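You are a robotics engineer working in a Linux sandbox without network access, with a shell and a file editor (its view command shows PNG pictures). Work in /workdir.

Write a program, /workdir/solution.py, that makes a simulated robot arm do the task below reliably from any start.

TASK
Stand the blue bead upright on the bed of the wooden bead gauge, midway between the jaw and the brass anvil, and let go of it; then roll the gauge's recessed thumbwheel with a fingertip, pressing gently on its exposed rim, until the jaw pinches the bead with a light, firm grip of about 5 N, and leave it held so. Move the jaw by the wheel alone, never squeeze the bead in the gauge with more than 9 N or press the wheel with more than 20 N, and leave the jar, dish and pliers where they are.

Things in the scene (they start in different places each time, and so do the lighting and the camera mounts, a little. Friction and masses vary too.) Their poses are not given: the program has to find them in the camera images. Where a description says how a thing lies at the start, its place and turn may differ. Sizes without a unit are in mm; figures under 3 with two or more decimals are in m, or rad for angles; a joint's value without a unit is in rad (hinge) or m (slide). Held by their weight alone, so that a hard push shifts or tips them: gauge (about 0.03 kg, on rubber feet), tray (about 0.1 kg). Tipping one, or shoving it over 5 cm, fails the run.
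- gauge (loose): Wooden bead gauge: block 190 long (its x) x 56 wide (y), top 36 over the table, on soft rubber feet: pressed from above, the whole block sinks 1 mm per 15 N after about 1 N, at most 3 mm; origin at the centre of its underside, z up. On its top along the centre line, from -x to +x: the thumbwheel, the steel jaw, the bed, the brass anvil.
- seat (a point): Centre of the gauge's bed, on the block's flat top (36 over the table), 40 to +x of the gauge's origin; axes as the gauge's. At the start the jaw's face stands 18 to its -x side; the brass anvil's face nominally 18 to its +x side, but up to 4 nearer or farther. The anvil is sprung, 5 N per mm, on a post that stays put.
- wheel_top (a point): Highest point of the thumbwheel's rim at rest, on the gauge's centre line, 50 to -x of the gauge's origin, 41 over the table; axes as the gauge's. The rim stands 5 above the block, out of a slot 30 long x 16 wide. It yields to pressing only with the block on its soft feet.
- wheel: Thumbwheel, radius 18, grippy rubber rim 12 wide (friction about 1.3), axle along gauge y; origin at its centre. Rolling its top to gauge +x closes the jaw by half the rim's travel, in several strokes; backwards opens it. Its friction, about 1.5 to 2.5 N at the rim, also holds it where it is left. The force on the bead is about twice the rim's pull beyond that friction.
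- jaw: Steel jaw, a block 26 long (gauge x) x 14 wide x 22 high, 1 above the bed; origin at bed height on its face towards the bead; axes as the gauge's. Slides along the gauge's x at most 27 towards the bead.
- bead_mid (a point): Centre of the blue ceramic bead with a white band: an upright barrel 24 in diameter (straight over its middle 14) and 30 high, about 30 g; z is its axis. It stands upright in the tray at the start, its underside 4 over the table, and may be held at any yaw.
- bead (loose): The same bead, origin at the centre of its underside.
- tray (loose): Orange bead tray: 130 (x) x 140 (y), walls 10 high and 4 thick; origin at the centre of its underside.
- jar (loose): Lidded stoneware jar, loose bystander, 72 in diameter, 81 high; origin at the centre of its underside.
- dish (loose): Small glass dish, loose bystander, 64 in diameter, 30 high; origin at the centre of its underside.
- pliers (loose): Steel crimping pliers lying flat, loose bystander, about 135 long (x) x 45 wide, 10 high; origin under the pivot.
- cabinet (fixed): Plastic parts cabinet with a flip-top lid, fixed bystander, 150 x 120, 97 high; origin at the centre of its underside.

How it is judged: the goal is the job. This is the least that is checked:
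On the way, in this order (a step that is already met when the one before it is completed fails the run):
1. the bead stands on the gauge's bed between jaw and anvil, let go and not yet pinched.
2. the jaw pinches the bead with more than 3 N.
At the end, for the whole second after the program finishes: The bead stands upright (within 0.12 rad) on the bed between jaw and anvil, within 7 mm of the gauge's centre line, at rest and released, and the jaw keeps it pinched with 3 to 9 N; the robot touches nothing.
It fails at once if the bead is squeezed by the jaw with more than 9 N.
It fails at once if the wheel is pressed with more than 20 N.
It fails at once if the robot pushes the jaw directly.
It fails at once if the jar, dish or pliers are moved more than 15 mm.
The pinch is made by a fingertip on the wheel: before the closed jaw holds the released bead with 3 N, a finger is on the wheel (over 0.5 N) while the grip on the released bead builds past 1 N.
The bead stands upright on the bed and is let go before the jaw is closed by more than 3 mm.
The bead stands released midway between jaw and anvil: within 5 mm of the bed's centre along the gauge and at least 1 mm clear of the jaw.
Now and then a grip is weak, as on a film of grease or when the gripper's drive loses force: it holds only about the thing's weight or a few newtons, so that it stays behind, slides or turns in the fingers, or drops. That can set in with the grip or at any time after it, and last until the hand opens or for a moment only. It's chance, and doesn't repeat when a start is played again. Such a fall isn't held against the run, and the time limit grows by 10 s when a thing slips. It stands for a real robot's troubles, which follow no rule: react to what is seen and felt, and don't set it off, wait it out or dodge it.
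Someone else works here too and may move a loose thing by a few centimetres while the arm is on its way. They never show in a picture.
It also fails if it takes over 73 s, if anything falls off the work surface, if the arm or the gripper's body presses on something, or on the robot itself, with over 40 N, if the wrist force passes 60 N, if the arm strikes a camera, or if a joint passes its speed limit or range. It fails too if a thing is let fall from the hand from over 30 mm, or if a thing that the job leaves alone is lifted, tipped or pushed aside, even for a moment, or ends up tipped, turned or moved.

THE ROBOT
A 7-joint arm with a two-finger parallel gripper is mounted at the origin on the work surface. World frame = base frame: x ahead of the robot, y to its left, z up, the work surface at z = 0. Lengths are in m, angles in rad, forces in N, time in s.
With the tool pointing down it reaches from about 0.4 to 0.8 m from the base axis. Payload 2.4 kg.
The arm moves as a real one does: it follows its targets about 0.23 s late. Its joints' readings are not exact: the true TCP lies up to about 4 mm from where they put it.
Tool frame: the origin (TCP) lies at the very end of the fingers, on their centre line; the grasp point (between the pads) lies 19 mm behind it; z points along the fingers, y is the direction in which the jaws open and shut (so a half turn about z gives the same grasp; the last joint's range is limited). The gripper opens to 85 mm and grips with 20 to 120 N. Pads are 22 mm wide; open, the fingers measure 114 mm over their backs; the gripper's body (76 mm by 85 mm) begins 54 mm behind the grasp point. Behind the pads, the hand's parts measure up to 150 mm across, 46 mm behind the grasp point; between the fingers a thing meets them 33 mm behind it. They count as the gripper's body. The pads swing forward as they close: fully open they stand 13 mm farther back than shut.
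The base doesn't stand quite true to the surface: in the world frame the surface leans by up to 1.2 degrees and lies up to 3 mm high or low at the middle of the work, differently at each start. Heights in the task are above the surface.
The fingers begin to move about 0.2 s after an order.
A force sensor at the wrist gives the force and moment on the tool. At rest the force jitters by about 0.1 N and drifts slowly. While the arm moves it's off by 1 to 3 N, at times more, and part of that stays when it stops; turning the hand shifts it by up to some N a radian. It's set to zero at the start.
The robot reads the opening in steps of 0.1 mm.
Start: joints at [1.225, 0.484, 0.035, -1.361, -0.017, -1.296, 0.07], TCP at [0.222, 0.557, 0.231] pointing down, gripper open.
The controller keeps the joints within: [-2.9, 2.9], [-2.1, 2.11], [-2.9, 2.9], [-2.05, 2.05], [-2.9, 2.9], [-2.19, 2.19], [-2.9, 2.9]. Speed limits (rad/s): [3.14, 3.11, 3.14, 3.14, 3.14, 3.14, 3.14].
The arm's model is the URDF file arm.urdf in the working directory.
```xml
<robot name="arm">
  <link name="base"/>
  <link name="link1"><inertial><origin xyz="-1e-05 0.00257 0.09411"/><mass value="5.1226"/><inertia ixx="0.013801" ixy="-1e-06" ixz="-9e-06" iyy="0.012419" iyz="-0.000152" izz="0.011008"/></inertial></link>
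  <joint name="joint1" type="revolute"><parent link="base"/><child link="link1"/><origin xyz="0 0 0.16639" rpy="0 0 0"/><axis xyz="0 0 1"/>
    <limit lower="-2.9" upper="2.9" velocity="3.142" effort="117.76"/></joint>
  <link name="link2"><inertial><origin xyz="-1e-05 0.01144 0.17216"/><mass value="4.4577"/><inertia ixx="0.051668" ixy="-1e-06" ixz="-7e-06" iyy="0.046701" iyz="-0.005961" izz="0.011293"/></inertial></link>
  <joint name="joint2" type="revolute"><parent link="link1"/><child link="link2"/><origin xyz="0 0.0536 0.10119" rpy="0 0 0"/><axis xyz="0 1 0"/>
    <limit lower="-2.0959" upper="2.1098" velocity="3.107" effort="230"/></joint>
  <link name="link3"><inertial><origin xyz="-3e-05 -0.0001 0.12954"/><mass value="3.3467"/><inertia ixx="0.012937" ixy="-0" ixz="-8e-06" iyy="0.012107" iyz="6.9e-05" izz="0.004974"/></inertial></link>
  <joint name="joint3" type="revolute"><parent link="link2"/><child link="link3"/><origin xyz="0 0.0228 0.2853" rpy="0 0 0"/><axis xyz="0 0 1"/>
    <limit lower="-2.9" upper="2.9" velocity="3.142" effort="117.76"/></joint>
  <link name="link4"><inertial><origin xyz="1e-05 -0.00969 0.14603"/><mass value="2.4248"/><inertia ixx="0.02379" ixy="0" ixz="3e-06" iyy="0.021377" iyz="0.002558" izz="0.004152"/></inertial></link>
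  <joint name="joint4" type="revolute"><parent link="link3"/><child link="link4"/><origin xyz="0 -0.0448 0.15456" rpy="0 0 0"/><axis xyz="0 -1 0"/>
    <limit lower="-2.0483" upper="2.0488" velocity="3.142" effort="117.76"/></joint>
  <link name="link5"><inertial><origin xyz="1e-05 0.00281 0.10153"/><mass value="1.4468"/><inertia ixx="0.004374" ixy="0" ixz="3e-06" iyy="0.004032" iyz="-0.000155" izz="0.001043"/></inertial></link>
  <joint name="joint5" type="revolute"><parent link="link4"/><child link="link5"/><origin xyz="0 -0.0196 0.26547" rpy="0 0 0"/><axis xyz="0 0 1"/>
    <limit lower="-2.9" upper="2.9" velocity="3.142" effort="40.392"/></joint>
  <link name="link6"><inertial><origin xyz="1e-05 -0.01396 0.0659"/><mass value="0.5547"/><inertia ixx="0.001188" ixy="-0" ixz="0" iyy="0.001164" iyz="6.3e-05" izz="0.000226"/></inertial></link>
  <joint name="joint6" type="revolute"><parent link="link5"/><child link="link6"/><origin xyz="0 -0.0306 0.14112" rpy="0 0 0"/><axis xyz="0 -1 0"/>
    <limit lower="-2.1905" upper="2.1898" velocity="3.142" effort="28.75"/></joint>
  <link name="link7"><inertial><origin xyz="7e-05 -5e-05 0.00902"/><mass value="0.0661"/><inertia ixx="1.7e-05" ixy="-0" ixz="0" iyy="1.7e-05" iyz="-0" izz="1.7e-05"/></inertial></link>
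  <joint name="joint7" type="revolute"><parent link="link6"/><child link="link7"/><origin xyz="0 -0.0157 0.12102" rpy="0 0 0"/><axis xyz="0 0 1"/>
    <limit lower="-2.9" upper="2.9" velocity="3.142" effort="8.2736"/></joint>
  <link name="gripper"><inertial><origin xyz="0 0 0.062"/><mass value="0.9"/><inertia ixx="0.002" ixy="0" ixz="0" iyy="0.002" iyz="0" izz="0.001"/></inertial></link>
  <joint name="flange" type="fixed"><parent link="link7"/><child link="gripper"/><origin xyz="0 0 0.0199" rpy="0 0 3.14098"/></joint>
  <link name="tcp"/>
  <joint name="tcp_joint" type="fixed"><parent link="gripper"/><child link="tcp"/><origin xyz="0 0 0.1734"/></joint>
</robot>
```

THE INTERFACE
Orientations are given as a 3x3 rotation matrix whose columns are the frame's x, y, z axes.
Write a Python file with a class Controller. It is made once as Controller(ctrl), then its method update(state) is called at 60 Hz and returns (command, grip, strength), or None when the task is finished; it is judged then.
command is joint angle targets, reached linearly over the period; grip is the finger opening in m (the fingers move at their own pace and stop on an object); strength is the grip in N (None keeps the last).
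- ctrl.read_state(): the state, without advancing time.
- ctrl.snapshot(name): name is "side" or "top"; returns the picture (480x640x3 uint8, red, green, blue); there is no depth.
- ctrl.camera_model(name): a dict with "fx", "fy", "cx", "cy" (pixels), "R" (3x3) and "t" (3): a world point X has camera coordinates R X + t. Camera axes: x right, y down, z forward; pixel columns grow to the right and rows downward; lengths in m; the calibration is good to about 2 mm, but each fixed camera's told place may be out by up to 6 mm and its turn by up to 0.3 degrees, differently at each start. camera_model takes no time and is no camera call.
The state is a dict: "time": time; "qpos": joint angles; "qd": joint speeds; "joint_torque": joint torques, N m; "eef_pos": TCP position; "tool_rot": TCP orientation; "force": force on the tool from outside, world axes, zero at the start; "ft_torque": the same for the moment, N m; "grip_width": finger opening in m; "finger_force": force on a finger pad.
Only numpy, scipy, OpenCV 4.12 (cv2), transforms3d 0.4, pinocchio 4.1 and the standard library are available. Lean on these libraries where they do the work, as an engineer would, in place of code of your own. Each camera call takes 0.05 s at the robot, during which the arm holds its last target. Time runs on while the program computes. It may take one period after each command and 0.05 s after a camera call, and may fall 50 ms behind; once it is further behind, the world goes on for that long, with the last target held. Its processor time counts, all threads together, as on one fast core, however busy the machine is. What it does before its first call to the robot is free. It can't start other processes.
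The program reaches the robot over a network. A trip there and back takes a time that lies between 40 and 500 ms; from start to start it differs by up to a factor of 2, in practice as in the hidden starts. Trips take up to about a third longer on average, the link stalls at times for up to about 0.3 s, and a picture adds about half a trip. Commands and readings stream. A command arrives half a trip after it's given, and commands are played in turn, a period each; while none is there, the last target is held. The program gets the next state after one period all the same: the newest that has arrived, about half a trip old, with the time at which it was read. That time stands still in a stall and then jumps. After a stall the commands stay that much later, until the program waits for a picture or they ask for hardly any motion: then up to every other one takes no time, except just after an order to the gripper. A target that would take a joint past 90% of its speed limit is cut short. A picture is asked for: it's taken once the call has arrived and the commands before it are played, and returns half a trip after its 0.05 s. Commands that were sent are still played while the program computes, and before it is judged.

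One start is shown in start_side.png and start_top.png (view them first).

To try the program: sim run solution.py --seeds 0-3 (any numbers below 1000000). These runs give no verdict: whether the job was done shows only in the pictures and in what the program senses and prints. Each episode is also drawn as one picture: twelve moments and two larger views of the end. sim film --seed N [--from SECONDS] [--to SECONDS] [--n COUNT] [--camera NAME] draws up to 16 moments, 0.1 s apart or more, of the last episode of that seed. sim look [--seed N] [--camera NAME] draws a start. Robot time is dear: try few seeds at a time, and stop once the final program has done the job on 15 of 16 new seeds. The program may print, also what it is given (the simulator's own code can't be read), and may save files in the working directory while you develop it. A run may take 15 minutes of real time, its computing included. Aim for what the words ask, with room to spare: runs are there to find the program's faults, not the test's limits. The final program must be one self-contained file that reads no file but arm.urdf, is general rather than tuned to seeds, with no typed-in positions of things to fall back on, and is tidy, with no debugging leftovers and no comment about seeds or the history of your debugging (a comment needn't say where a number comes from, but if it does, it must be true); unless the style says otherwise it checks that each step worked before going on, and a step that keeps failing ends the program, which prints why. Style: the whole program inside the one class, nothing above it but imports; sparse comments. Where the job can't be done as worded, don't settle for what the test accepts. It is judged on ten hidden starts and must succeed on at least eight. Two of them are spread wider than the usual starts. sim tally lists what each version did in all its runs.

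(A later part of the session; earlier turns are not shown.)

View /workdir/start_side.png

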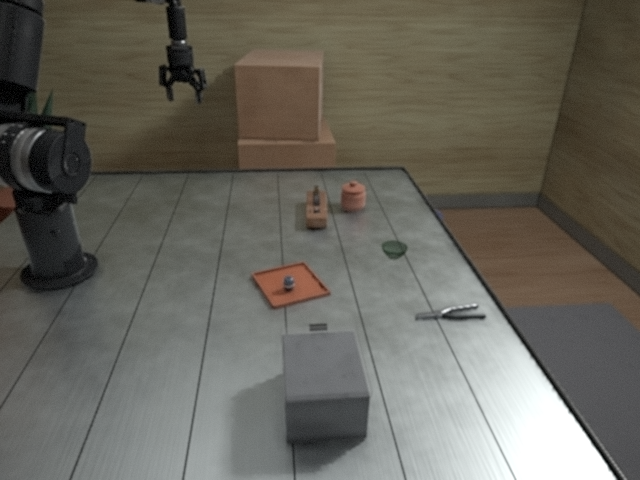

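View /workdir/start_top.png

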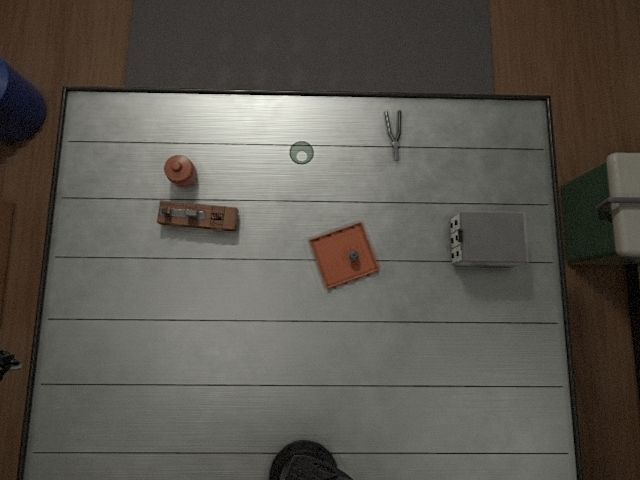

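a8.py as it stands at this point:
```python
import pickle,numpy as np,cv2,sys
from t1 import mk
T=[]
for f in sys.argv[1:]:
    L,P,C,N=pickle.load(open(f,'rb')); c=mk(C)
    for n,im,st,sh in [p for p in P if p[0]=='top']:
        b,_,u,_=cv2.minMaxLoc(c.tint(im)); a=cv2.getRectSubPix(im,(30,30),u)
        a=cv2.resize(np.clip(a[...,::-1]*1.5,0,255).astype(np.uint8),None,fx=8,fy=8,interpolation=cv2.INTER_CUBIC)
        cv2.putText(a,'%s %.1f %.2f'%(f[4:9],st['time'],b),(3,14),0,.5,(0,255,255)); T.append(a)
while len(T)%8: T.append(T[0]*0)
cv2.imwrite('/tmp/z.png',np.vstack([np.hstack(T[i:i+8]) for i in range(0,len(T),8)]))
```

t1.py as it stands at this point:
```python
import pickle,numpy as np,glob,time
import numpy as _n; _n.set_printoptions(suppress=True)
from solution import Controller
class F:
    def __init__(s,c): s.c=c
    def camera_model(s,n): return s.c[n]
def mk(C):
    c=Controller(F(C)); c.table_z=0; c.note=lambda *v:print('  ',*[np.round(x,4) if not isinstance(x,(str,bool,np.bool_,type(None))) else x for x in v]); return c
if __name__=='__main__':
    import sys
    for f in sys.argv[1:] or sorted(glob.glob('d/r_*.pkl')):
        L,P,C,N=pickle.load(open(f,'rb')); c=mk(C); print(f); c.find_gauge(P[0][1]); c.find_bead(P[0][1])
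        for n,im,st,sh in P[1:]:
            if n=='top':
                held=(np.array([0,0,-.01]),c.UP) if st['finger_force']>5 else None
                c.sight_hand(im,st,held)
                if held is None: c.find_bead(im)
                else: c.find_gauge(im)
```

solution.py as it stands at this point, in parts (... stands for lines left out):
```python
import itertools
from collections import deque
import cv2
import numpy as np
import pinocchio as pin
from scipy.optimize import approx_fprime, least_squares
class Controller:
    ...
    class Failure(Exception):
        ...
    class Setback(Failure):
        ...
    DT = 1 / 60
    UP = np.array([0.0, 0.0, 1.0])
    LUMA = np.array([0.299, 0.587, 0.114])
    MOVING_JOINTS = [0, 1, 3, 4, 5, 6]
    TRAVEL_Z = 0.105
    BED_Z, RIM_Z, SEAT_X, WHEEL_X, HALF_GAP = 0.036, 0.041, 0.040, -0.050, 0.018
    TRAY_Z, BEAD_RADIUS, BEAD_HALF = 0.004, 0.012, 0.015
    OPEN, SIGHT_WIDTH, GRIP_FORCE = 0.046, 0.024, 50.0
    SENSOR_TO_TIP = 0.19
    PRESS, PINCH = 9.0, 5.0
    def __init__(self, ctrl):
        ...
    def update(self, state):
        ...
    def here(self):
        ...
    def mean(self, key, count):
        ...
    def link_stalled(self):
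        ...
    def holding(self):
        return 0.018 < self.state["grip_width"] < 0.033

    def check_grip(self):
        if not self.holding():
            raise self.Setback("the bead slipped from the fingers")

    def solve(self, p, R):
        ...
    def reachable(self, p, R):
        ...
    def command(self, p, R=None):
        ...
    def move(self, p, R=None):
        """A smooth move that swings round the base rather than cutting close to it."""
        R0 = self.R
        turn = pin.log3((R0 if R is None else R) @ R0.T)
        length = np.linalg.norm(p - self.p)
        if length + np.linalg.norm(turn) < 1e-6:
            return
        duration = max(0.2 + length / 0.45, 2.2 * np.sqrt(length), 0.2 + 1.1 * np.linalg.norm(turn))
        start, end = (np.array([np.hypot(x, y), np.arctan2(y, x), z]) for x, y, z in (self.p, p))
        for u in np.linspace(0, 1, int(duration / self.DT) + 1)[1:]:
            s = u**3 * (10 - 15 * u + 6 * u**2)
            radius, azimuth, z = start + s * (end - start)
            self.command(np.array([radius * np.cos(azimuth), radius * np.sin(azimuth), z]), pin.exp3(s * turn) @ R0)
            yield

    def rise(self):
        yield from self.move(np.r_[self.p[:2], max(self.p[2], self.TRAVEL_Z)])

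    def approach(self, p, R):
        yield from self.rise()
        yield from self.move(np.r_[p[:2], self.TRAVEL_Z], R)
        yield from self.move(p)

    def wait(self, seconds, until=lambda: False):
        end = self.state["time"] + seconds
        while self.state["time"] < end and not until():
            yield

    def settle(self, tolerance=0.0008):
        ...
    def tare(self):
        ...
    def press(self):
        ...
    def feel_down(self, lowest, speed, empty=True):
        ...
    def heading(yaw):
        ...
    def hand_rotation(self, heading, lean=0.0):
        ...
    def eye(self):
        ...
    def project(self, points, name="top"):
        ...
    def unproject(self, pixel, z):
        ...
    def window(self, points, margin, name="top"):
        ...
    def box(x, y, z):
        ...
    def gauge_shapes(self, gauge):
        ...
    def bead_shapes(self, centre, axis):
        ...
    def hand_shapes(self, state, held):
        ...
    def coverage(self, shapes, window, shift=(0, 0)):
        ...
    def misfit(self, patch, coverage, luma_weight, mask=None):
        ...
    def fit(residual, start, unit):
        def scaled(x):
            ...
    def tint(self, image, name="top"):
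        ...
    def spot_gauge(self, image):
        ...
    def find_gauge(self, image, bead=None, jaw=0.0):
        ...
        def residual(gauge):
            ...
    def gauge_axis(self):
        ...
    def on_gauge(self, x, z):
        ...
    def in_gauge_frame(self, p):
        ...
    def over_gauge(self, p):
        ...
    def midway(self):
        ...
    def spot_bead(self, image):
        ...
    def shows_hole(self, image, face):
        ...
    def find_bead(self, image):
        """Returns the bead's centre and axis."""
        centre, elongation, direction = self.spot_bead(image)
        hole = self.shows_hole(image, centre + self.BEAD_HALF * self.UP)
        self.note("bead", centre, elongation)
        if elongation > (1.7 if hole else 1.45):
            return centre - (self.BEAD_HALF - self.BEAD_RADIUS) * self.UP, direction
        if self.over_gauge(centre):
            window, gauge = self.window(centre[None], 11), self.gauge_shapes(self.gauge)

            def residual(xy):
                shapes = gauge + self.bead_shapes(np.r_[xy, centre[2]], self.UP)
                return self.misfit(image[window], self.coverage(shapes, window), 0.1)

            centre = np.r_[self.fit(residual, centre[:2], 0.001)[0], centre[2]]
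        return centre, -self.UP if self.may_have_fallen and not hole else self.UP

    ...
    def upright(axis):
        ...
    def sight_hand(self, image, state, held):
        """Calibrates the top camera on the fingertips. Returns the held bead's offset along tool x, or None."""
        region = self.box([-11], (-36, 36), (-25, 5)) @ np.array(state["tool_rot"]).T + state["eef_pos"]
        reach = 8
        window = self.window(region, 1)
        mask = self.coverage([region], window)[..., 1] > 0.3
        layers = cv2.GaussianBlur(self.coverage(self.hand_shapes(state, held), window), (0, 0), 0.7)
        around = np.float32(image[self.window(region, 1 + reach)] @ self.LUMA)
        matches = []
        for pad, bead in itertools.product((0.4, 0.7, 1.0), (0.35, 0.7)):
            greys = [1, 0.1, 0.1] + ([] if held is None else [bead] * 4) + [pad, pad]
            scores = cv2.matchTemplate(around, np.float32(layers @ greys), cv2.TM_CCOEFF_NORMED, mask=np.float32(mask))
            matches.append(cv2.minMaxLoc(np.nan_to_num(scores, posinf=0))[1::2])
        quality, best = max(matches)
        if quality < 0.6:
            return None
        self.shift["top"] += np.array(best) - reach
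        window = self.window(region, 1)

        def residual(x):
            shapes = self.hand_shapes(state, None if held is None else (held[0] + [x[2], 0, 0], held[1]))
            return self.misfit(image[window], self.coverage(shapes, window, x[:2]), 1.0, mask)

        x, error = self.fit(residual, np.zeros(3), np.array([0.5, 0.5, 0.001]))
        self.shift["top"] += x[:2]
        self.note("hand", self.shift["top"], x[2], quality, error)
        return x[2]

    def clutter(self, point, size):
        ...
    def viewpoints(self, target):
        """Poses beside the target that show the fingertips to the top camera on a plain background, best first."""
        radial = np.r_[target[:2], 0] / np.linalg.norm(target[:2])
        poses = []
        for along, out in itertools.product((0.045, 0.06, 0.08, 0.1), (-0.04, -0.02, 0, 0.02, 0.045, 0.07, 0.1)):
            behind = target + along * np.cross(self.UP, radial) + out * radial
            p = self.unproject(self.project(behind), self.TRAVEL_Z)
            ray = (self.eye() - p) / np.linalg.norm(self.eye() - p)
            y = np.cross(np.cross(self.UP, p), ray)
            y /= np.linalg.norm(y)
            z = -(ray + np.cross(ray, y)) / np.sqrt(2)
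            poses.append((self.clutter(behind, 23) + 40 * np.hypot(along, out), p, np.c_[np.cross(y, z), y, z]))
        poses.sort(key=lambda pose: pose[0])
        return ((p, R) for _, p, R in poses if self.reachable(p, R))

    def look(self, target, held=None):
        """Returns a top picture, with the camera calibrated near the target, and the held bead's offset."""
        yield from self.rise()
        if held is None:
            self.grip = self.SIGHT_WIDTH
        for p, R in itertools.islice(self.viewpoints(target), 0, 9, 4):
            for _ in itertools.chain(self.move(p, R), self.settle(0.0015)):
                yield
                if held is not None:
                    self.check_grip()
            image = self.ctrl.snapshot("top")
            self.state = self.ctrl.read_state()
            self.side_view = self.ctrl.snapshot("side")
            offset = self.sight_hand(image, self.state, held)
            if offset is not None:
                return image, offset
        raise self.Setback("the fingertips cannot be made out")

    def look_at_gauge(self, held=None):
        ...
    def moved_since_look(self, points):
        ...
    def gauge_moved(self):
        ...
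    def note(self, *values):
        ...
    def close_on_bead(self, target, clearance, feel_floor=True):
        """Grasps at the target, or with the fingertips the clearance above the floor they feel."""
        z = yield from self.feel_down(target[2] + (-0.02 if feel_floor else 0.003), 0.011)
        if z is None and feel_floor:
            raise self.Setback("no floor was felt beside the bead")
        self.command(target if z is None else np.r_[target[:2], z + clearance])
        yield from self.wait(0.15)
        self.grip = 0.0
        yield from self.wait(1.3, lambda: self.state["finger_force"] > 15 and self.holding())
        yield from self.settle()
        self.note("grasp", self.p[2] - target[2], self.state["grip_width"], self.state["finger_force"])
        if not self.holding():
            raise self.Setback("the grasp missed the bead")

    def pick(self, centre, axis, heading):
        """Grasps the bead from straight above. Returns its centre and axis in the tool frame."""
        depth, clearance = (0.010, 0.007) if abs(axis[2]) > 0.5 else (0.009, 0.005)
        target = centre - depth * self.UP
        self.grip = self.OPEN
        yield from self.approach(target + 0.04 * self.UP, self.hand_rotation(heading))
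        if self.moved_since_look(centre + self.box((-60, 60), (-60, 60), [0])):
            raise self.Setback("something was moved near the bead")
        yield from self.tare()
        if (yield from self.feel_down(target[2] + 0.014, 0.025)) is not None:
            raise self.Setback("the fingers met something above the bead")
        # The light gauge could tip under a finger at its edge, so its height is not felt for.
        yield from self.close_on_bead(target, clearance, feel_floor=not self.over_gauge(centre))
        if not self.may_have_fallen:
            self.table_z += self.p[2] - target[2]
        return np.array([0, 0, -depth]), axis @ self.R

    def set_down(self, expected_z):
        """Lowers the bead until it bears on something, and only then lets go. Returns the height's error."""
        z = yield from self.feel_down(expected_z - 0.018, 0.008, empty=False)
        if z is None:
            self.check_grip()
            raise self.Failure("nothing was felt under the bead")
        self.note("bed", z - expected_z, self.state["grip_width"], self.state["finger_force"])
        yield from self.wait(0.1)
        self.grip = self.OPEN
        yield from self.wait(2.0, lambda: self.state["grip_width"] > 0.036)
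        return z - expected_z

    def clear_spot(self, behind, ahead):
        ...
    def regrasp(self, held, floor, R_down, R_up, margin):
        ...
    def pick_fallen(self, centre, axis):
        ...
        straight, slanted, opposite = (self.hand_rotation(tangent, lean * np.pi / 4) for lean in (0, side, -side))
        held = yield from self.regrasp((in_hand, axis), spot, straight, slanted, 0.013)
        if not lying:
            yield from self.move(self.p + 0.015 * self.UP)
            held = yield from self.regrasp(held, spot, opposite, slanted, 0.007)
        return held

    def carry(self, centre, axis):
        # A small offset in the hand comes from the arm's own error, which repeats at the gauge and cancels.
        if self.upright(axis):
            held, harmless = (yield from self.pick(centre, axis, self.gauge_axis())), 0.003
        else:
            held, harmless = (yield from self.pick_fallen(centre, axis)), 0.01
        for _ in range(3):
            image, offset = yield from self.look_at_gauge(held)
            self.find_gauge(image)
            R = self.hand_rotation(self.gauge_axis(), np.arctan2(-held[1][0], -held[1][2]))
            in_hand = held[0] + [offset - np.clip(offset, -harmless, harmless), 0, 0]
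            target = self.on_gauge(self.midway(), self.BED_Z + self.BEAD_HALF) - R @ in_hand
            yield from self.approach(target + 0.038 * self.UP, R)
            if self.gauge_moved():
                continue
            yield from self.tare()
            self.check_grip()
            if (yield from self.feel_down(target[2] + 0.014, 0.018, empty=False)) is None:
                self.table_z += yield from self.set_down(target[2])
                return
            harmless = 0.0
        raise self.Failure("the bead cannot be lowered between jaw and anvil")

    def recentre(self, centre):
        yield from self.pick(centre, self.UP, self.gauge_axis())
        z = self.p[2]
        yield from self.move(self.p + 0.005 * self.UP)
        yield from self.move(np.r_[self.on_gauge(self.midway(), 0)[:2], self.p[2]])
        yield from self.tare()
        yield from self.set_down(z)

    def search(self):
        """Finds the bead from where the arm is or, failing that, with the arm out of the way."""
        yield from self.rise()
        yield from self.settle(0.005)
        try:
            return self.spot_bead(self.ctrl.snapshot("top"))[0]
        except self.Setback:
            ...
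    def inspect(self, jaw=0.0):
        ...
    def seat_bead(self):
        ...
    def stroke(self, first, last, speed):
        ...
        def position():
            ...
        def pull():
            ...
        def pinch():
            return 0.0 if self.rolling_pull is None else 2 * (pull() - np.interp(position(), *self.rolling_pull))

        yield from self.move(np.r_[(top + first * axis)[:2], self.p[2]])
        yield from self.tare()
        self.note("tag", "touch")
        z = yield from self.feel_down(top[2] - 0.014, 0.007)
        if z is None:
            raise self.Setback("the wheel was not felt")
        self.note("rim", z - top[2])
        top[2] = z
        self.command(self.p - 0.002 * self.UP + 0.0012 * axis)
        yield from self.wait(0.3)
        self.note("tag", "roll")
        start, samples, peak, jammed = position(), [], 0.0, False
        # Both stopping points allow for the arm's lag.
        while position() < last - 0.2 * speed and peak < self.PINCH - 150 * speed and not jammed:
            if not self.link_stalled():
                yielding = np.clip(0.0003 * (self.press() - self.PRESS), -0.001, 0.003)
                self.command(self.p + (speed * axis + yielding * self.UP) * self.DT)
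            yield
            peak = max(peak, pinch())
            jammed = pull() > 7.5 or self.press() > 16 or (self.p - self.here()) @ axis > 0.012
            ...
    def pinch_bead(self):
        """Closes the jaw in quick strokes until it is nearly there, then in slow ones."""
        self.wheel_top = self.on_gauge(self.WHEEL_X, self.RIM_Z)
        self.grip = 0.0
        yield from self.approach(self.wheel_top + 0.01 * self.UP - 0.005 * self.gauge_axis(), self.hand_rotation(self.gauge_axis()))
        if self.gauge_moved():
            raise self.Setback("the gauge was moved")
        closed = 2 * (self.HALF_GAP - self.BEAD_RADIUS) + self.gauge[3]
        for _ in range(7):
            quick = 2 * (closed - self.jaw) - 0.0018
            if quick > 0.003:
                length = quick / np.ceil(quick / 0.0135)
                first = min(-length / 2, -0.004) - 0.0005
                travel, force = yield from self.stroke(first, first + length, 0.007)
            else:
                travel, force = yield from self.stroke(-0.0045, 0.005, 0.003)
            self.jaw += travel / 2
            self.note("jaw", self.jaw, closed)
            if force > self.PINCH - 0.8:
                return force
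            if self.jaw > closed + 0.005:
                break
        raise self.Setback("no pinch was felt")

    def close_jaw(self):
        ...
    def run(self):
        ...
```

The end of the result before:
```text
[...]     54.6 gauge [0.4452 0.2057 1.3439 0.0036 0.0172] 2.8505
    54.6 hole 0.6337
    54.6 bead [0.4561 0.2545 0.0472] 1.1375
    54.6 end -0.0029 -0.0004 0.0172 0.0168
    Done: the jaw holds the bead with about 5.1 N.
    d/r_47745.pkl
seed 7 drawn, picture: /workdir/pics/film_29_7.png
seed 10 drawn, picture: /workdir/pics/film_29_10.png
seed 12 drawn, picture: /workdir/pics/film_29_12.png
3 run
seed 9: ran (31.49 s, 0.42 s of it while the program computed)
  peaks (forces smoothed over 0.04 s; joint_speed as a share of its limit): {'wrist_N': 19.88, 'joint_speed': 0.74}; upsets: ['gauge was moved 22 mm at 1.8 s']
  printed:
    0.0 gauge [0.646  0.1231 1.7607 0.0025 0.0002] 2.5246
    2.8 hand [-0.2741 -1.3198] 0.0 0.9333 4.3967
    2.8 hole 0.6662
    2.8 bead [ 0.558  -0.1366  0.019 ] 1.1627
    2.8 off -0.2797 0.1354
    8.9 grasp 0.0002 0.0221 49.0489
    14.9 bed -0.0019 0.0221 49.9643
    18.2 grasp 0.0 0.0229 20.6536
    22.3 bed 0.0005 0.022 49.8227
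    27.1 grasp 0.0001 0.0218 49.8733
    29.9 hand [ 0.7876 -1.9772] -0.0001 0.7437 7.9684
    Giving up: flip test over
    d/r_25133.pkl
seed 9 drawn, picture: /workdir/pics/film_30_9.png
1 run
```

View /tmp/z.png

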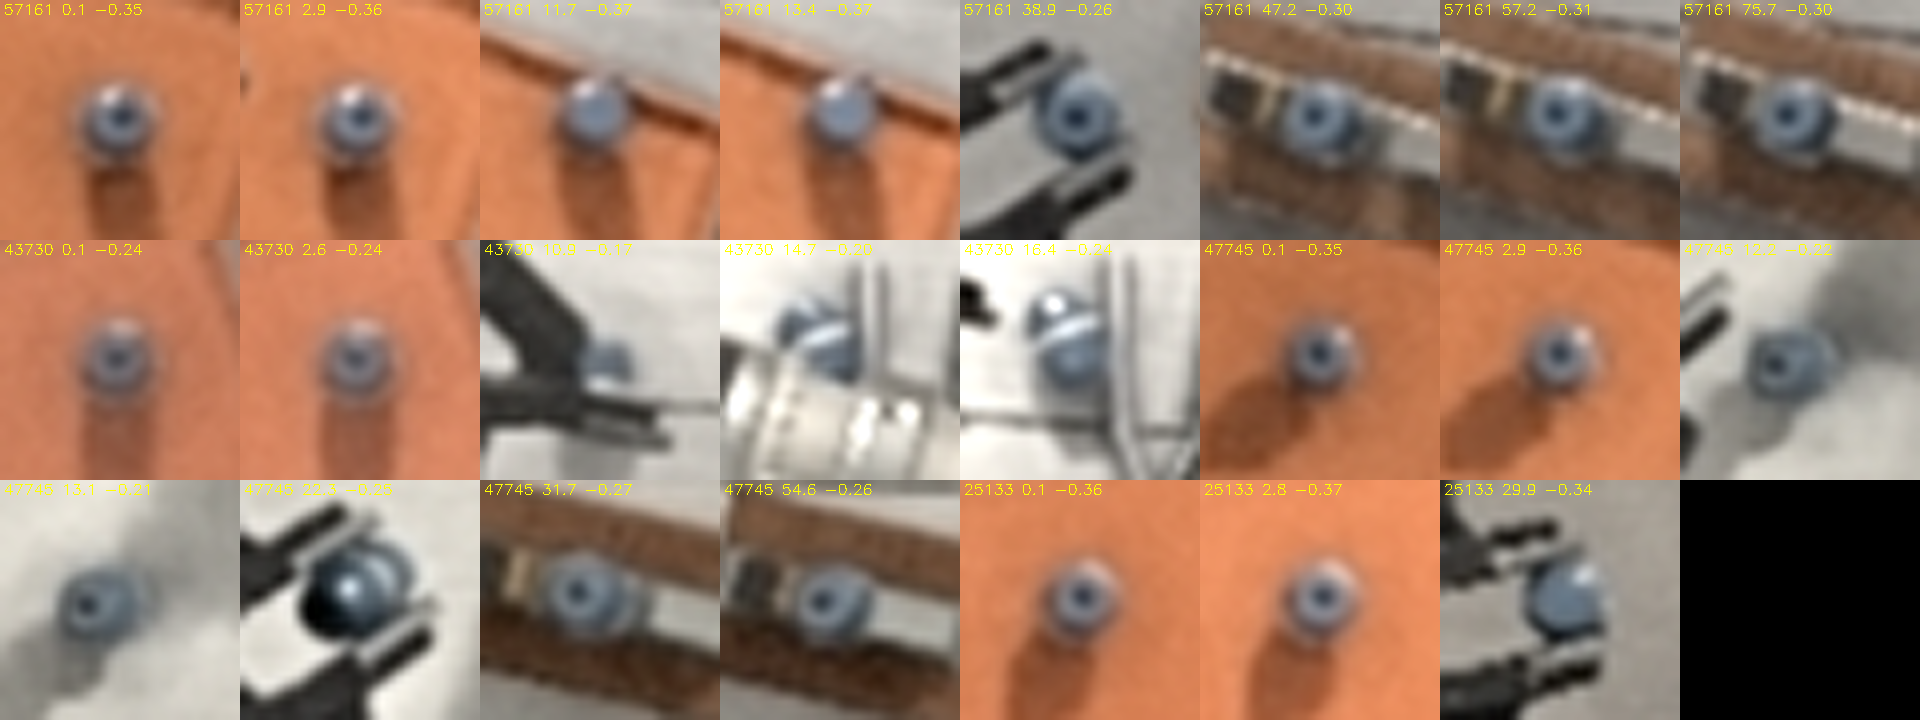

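```bash
cd /workdir; python3 - <<'E'
s=open('solution.py').read()
def rep(a,b):
    global s
    assert a in s,a
    s=s.replace(a,b)
rep('''        return 0.018 < self.state["grip_width"] < 0.033
''','''        return self.grip == 0 and 0.012 < self.state["grip_width"] < 0.033
''')
rep('''        if not self.holding():
            raise self.Setback("the grasp missed''','''        if not 0.019 < self.state["grip_width"] < 0.033:
            self.grip = self.OPEN
            raise self.Setback("the grasp missed''')
a=s.index('    def solve'); b=s.index('    def move(')
s=s[:a]+'''    def solve(self, p, R, margin):
        """Joint angles for the pose that keep the margin from their limits, or None."""
        q = self.q.copy()
        for _ in range(30):
            pin.framesForwardKinematics(self.model, self.data, q)
            pose = self.data.oMf[self.tcp]
            error = np.r_[p - pose.translation, pin.log3(R @ pose.rotation.T)]
            if np.abs(error).max() < 1e-6:
                return q if np.all(np.abs(q) < self.model.upperPositionLimit - margin) else None
            J = pin.computeFrameJacobian(self.model, self.data, q, self.tcp, pin.LOCAL_WORLD_ALIGNED)
            step = np.linalg.lstsq(J[:, self.MOVING_JOINTS], error, rcond=None)[0]
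            q[self.MOVING_JOINTS] += step / max(1.0, np.abs(step).max() / 0.3)
        return None

    def reachable(self, p, R, margin):
        q = self.solve(p, R, margin)
        return q is not None and abs(q[3]) > 0.25

    def command(self, p, R=None):
        R = self.R if R is None else R
        q = self.solve(p, R, margin=-0.02)
        if q is None:
            raise self.Failure(f"the arm cannot reach {np.round(p, 3)}")
        limit = self.model.upperPositionLimit - 0.02
        self.q, self.p, self.R = np.clip(q, -limit, limit), np.array(p), R

'''+s[b:]
rep('if self.reachable(p, R))','if self.reachable(p, R, 0.08))')
rep('''        duration = max(0.2 + length / 0.45, 2.2''','''        speed = 0.27 if self.holding() else 0.45
        duration = max(0.2 + length / speed, 2.2''')
rep('''    def approach(self, p, R):
        yield from self.rise()
        yield from self.move(np.r_[p[:2], self.TRAVEL_Z], R)
        yield from self.move(p)
''','''    def approach(self, p, R, height):
        """Stops at the height above p. At the edge of the arm's reach, the hand leans a little."""
        above = np.r_[p[:2], self.TRAVEL_Z]
        tangent = self.heading(np.arctan2(p[1], p[0]) + np.pi / 2)
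        leans = (pin.exp3(angle * tangent) @ R for angle in (0, 0.03, -0.03, 0.06, -0.06, 0.1, -0.1))
        R = next((R for R in leans if self.reachable(p, R, 0.035) and self.reachable(above, R, 0.035)), None)
        if R is None:
            raise self.Failure(f"the hand cannot reach down to {np.round(p, 3)}")
        yield from self.rise()
        yield from self.move(above, R)
        yield from self.move(p + height * self.UP)
''')
rep('self.approach(target + 0.04 * self.UP, self.hand_rotation(heading))','self.approach(target, self.hand_rotation(heading), 0.04)')
rep('self.approach(self.wheel_top + 0.01 * self.UP - 0.005 * self.gauge_axis(), self.hand_rotation(self.gauge_axis()))','self.approach(self.wheel_top - 0.006 * self.gauge_axis(), self.hand_rotation(self.gauge_axis()), 0.01)')
rep('''        reach = 8
''','''        previous, self.shift["top"], reach = self.shift["top"], np.zeros(2), 8
''')
rep('''        if quality < 0.6:
            return None
''','''        if quality < 0.6 or np.abs(np.array(best) - reach).max() == reach:
            self.shift["top"] = previous
            return None
''')
rep('''            offset = self.sight_hand''','''            if held is not None:
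                self.check_grip()
            offset = self.sight_hand''')
rep('''        if elongation > (1.7 if hole else 1.45):
''','''        # The steel bed draws the blue out along the gauge.
        if elongation > 1.3 + 0.2 * self.over_gauge(centre) + 0.25 * hole:
''')
a=s.index('    def carry'); b=s.index('    def recentre')
s=s[:a]+'''    def carry(self, centre, axis):
        # A small offset in the hand comes from the arm's own error, which repeats at the gauge and cancels.
        if self.upright(axis):
            held, harmless = (yield from self.pick(centre, axis, self.gauge_axis())), 0.003
        else:
            held, harmless = (yield from self.pick_fallen(centre, axis)), 0.01
        for _ in range(3):
            image, offset = yield from self.look_at_gauge(held)
            self.find_gauge(image)
            R = self.hand_rotation(self.gauge_axis(), np.arctan2(-held[1][0], -held[1][2]))
            in_hand = held[0] + [offset - np.clip(offset, -harmless, harmless), 0, 0]
            target = self.on_gauge(self.midway(), self.BED_Z + self.BEAD_HALF) - R @ in_hand
            yield from self.approach(target, R, 0.038)
            if not self.gauge_moved():
                break
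        else:
            raise self.Setback("the gauge keeps moving")
        yield from self.tare()
        self.check_grip()
        if (yield from self.feel_down(target[2] + 0.014, 0.018, empty=False)) is not None:
            raise self.Setback("the bead caught on the jaw or anvil")
        self.table_z += yield from self.set_down(target[2])

    def empty_hand(self):
        if self.holding():
            spot, tangent = self.clear_spot(0.06, 0.06)
            yield from self.approach(spot + 0.005 * self.UP, self.hand_rotation(tangent), 0.022)
            yield from self.tare()
            yield from self.set_down(spot[2] + 0.005)
        self.grip = self.OPEN
        yield from self.wait(0.6)

'''+s[b:]
rep('''                self.grip = self.OPEN
                yield from self.wait(0.6)
''','''                yield from self.empty_hand()
''')
rep('''            self.check_grip()
            raise self.Failure("nothing was felt under the bead")''','''            self.check_grip()
            raise self.Failure("nothing was felt under the bead")''')
rep('pull() > 7.5 or','pull() > 7.0 or')
open('solution.py','w').write(s)
E
cat > lay.txt <<'E'

Logged=Controller
class Controller(Logged):
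    first=True
    def carry(s,centre,axis):
        if not s.first: return (yield from super().carry(centre,axis))
        s.first=False
        held=yield from s.pick(centre,axis,s.gauge_axis())
        yield from s.rise()
        if MODE=='aside': raise s.Setback('test')
        spot,tg=s.clear_spot(.16,.16); R=[s.hand_rotation(tg,l*np.pi/4) for l in(0,1,-1)]
        held=yield from s.regrasp(held,spot,R[0],R[1],.013)
        yield from s.move(s.p+.015*s.UP); yield from s.move(s.p,R[2]); yield from s.tare(); yield from s.set_down(s.p[2]-.016)
        raise s.Setback('test')
    def close_jaw(s):
        raise s.Failure('test over')
        yield
E
for m in aside lay; do (cat solution.py wrap.txt lay.txt; echo "MODE='$m'") > dev_$m.py; done
sim run dev_lay.py --seeds 13,15 > /tmp/o; sim run dev_aside.py --seeds 14 >> /tmp/o; grep -v -e ' new 0' /tmp/o; python3 a8.py $(grep -o 'd/r_.*pkl' /tmp/o | uniq)
python3 - <<'E'
from t1 import *
for f in ('d/r_55571.pkl','d/r_1925.pkl'):
    L,P,C,N=pickle.load(open(f,'rb')); c=mk(C); c.find_gauge(P[0][1]); S=[p for p in P if p[0]=='side']
    c.side_view=S[1][1]; c.ctrl.snapshot=lambda n:S[3][1]; print('moved gauge detected:',S[1][2]['time'],S[3][2]['time'],c.gauge_moved())
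E
```

View /tmp/z.png

```text
seed 13: ran (59.78 s, 0.82 s of it while the program computed)
  peaks (forces smoothed over 0.04 s; joint_speed as a share of its limit): {'wrist_N': 19.5, 'joint_speed': 0.86}; upsets: ['gauge was moved 32 mm at 1.5 s']
  printed:
    0.0 gauge [0.4704 0.0981 1.4011 0.004  0.0001] 1.8377
    2.8 hand [-0.6888 -1.4098] 0.0 0.8785 3.8959
    2.8 hole 0.8068
    2.8 bead [ 0.6196 -0.0862  0.019 ] 1.1307
    2.8 off -0.1984 -0.1782
    9.2 grasp -0.0008 0.022 48.8942
    15.2 bed 0.0016 0.022 49.6298
    18.8 grasp 0.0 0.0229 20.7937
    24.5 bed -0.0019 0.0218 49.3191
    Trying again: test
    30.6 hand [-0.8879 -2.7064] 0.0 0.8472 6.3451
    30.6 hole 0.9016
    30.6 bead [0.5351 0.3196 0.0142] 1.7549
    30.6 off 0.1872 -0.0264
    36.5 grasp 0.0031 0.022 49.3501
    38.5 hand [-0.5054 -2.755 ] 0.0071 0.8159 6.746
    38.5 hole 0.6573
    43.0 bed 0.0019 0.022 49.8953
    46.9 grasp 0.0007 0.022 49.5947
    49.7 hand [-0.7701 -2.1305] 0.001 0.9011 5.164
    49.7 gauge [0.4478 0.0694 1.4009 0.0042 0.0001] 1.9565
    55.4 bed -0.0009 0.022 52.0944
    57.9 hand [-0.7603 -2.2012] 0.0 0.9082 5.6991
    57.9 gauge [ 0.4476  0.0697  1.4018  0.004  -0.0001] 2.0156
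    57.9 hole 0.7211
    57.9 bead [0.4551 0.1112 0.0493] 1.3514
    57.9 off -0.0 -0.0002
    Giving up: test over
    d/r_98446.pkl
seed 15: ran (62.62 s, 0.81 s of it while the program computed)
  peaks (forces smoothed over 0.04 s; joint_speed as a share of its limit): {'wrist_N': 29.98, 'joint_speed': 0.83}
  printed:
    0.0 gauge [ 0.5077 -0.1679  1.2447 -0.     -0.0002] 3.0101
    2.4 hand [ 1.1598 -0.1445] 0.0 0.9389 5.1281
    2.4 hole 0.6969
    2.4 bead [0.5036 0.1856 0.019 ] 1.0794
    2.4 off 0.2936 0.1171
    9.4 grasp -0.0 0.022 48.9072
    16.8 bed -0.0094 0.022 50.245
    20.1 grasp 0.0 0.0229 20.2852
    25.2 bed -0.0018 0.0218 49.7401
    Trying again: test
    29.8 hand [0.8822 1.5303] 0.0 0.8467 6.7788
    29.8 hole 0.9727
    29.8 bead [ 0.348  -0.3032  0.015 ] 1.757
    29.8 off -0.2193 0.108
    37.4 grasp -0.0079 0.022 49.2712
    39.7 hand [0.7424 1.3724] -0.0025 0.8505 7.2837
    39.7 hole 0.6369
    45.7 bed -0.0087 0.022 50.3176
    49.4 grasp 0.0008 0.0218 49.6233
    52.5 hand [1.239  0.7588] 0.0011 0.8667 7.3524
    52.5 gauge [ 0.5095 -0.1649  1.2449  0.0005  0.0003] 3.3729
    58.4 bed -0.0038 0.0218 50.0208
    60.8 hand [1.343  0.5653] 0.0 0.918 4.2848
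    60.8 gauge [ 0.5094 -0.1651  1.246   0.0005  0.0008] 3.2639
    60.8 hole 0.7718
    60.8 bead [ 0.5211 -0.1269  0.0471] 1.3323
    60.8 off -0.0003 0.001
    Giving up: test over
    d/r_72768.pkl
seed 13 drawn, picture: /workdir/pics/film_32_13.png
seed 15 drawn, picture: /workdir/pics/film_32_15.png
2 run
seed 14: ran (40.67 s, 0.61 s of it while the program computed)
  peaks (forces smoothed over 0.04 s; joint_speed as a share of its limit): {'wrist_N': 27.39, 'joint_speed': 0.64}
  printed:
    0.0 gauge [ 0.624   0.2703  1.8258 -0.0036  0.0005] 3.0027
    3.0 hand [-1.0509  0.414 ] 0.0 0.8621 9.3313
    3.0 hole 0.8166
    3.0 bead [ 0.7017 -0.1066  0.019 ] 1.099
    3.0 off -0.4225 0.0199
    9.2 grasp 0.0011 0.022 49.2476
    Trying again: test
    16.8 bed -0.0052 0.022 49.8705
    20.8 hand [-0.7821  0.428 ] 0.0 0.8394 10.335
    20.8 hole 0.6375
    20.8 bead [0.4782 0.1747 0.0161] 1.0294
    20.8 off -0.0939 0.1652
    27.4 grasp -0.0041 0.0221 48.9861
    30.0 hand [-0.641   0.1913] 0.0028 0.899 8.6233
    30.0 gauge [ 0.6243  0.2684  1.8271 -0.0036  0.0006] 3.0832
    36.3 bed -0.0052 0.0221 49.4313
    38.9 hand [-0.86    0.0746] 0.0 0.9633 4.9974
    38.9 gauge [ 0.6251  0.269   1.8279 -0.0036  0.0012] 3.0863
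    38.9 hole 0.7249
    38.9 bead [0.6138 0.3045 0.047 ] 1.2712
    38.9 off -0.0001 0.0009
    Giving up: test over
    d/r_2310.pkl
seed 14 drawn, picture: /workdir/pics/film_33_14.png
1 run
   gauge [ 0.6117 -0.1416  1.276   0.0024 -0.0004] 3.3203
   new 192
moved gauge detected: 4.725 13.25 True
   gauge [ 0.4995 -0.1349  1.7679 -0.0026  0.001 ] 2.3977
   new 114
moved gauge detected: 4.5083 13.4583 True
```

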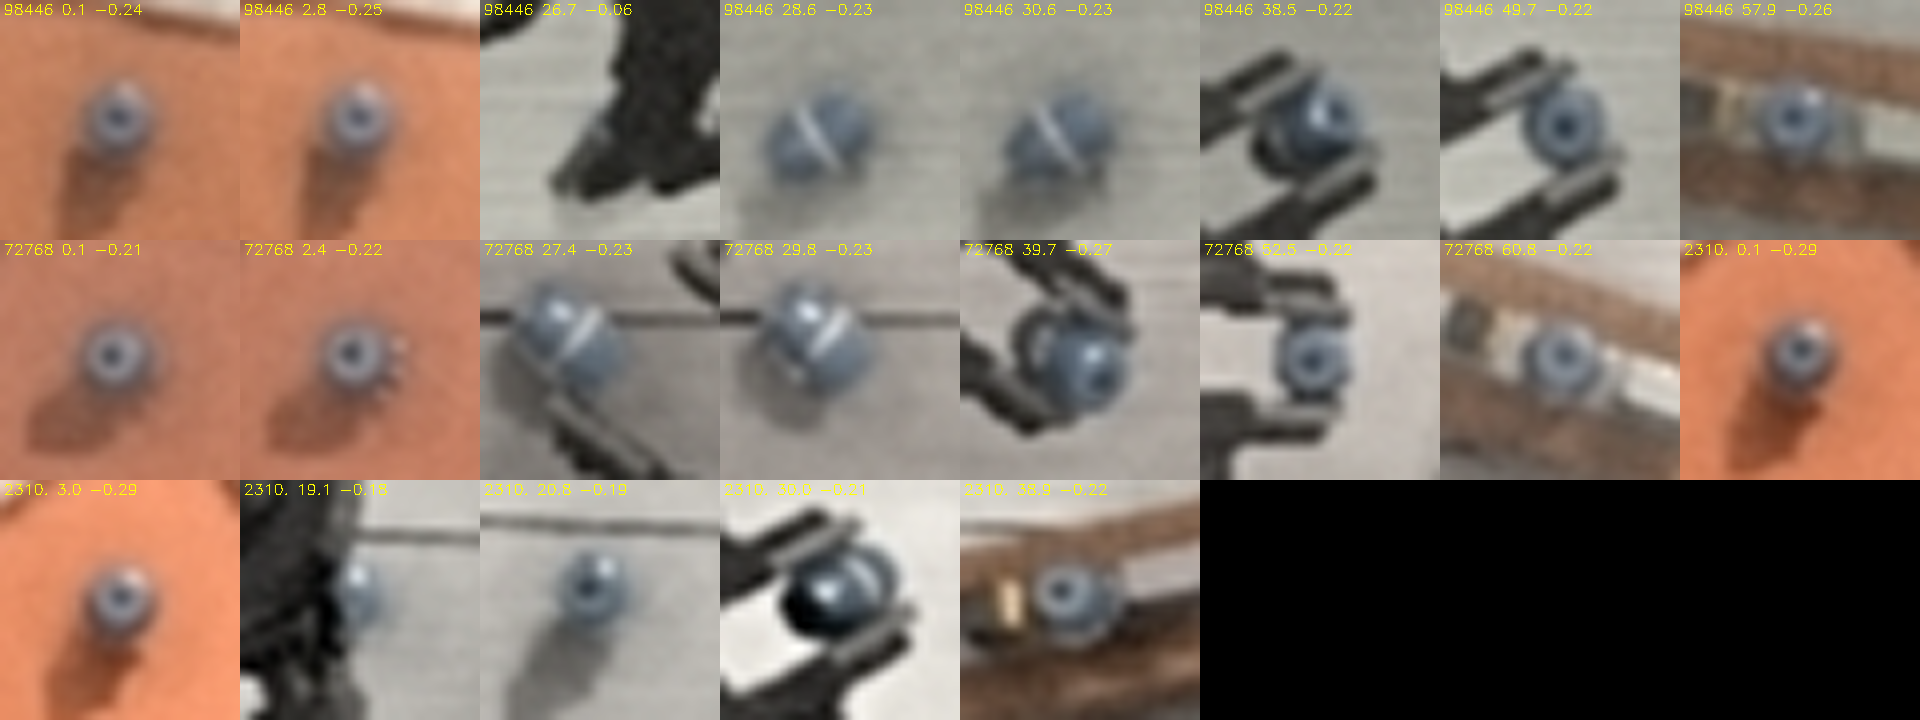

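```bash
cd /workdir; python3 - <<'E'
import pickle,numpy as np
for f in ('d/r_72768.pkl','d/r_2310.pkl','d/r_98446.pkl','d/r_47745.pkl'):
    L,P,C,N=pickle.load(open(f,'rb')); F=np.array([np.linalg.norm(l['force']) for l in L]); o=[]
    for k in range(4):
        i=F.argmax(); o.append((round(L[i]['time'],1),round(float(F[i]),1),round(float(L[i]['eef_pos'][2]),3),round(L[i]['grip_width'],3))); F[max(0,i-60):i+60]=0
    print(f,o)
E
mkdir -p d/lk; seq 100 123 | xargs -P 1 -I{} sh -c 'cp $(sim look --seed {} --camera top | cut -d" " -f2) d/lk/{}.png'; python3 -c "
import cv2,numpy as np
im=[cv2.resize(cv2.imread(f'd/lk/{s}.png')[100:330,110:530],None,fx=1.1,fy=1.1) for s in range(100,124)]
for s,i in enumerate(im): cv2.putText(i,str(100+s),(3,240),0,.6,(0,255,255))
cv2.imwrite('/tmp/z.png',np.vstack([np.hstack(im[r*4:r*4+4]) for r in range(6)]))"
```

View /tmp/z.png

```text
d/r_72768.pkl [(36.7, 31.5, -0.01, 0.046), (8.6, 29.7, 0.002, 0.046), (45.9, 24.8, -0.006, 0.022), (16.9, 23.5, -0.004, 0.022)]
d/r_2310.pkl [(26.8, 29.6, -0.005, 0.046), (17.1, 26.8, 0.001, 0.022), (8.7, 12.4, 0.003, 0.046), (36.5, 9.2, 0.036, 0.022)]
d/r_98446.pkl [(8.7, 20.7, 0.001, 0.046), (15.4, 19.7, 0.006, 0.022), (35.7, 18.6, 0.0, 0.046), (43.2, 15.1, 0.004, 0.022)]
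d/r_47745.pkl [(8.5, 20.3, 0.003, 0.046), (19.5, 18.0, -0.007, 0.046), (37.0, 13.9, 0.037, -0.0), (45.3, 13.7, 0.037, -0.0)]
```

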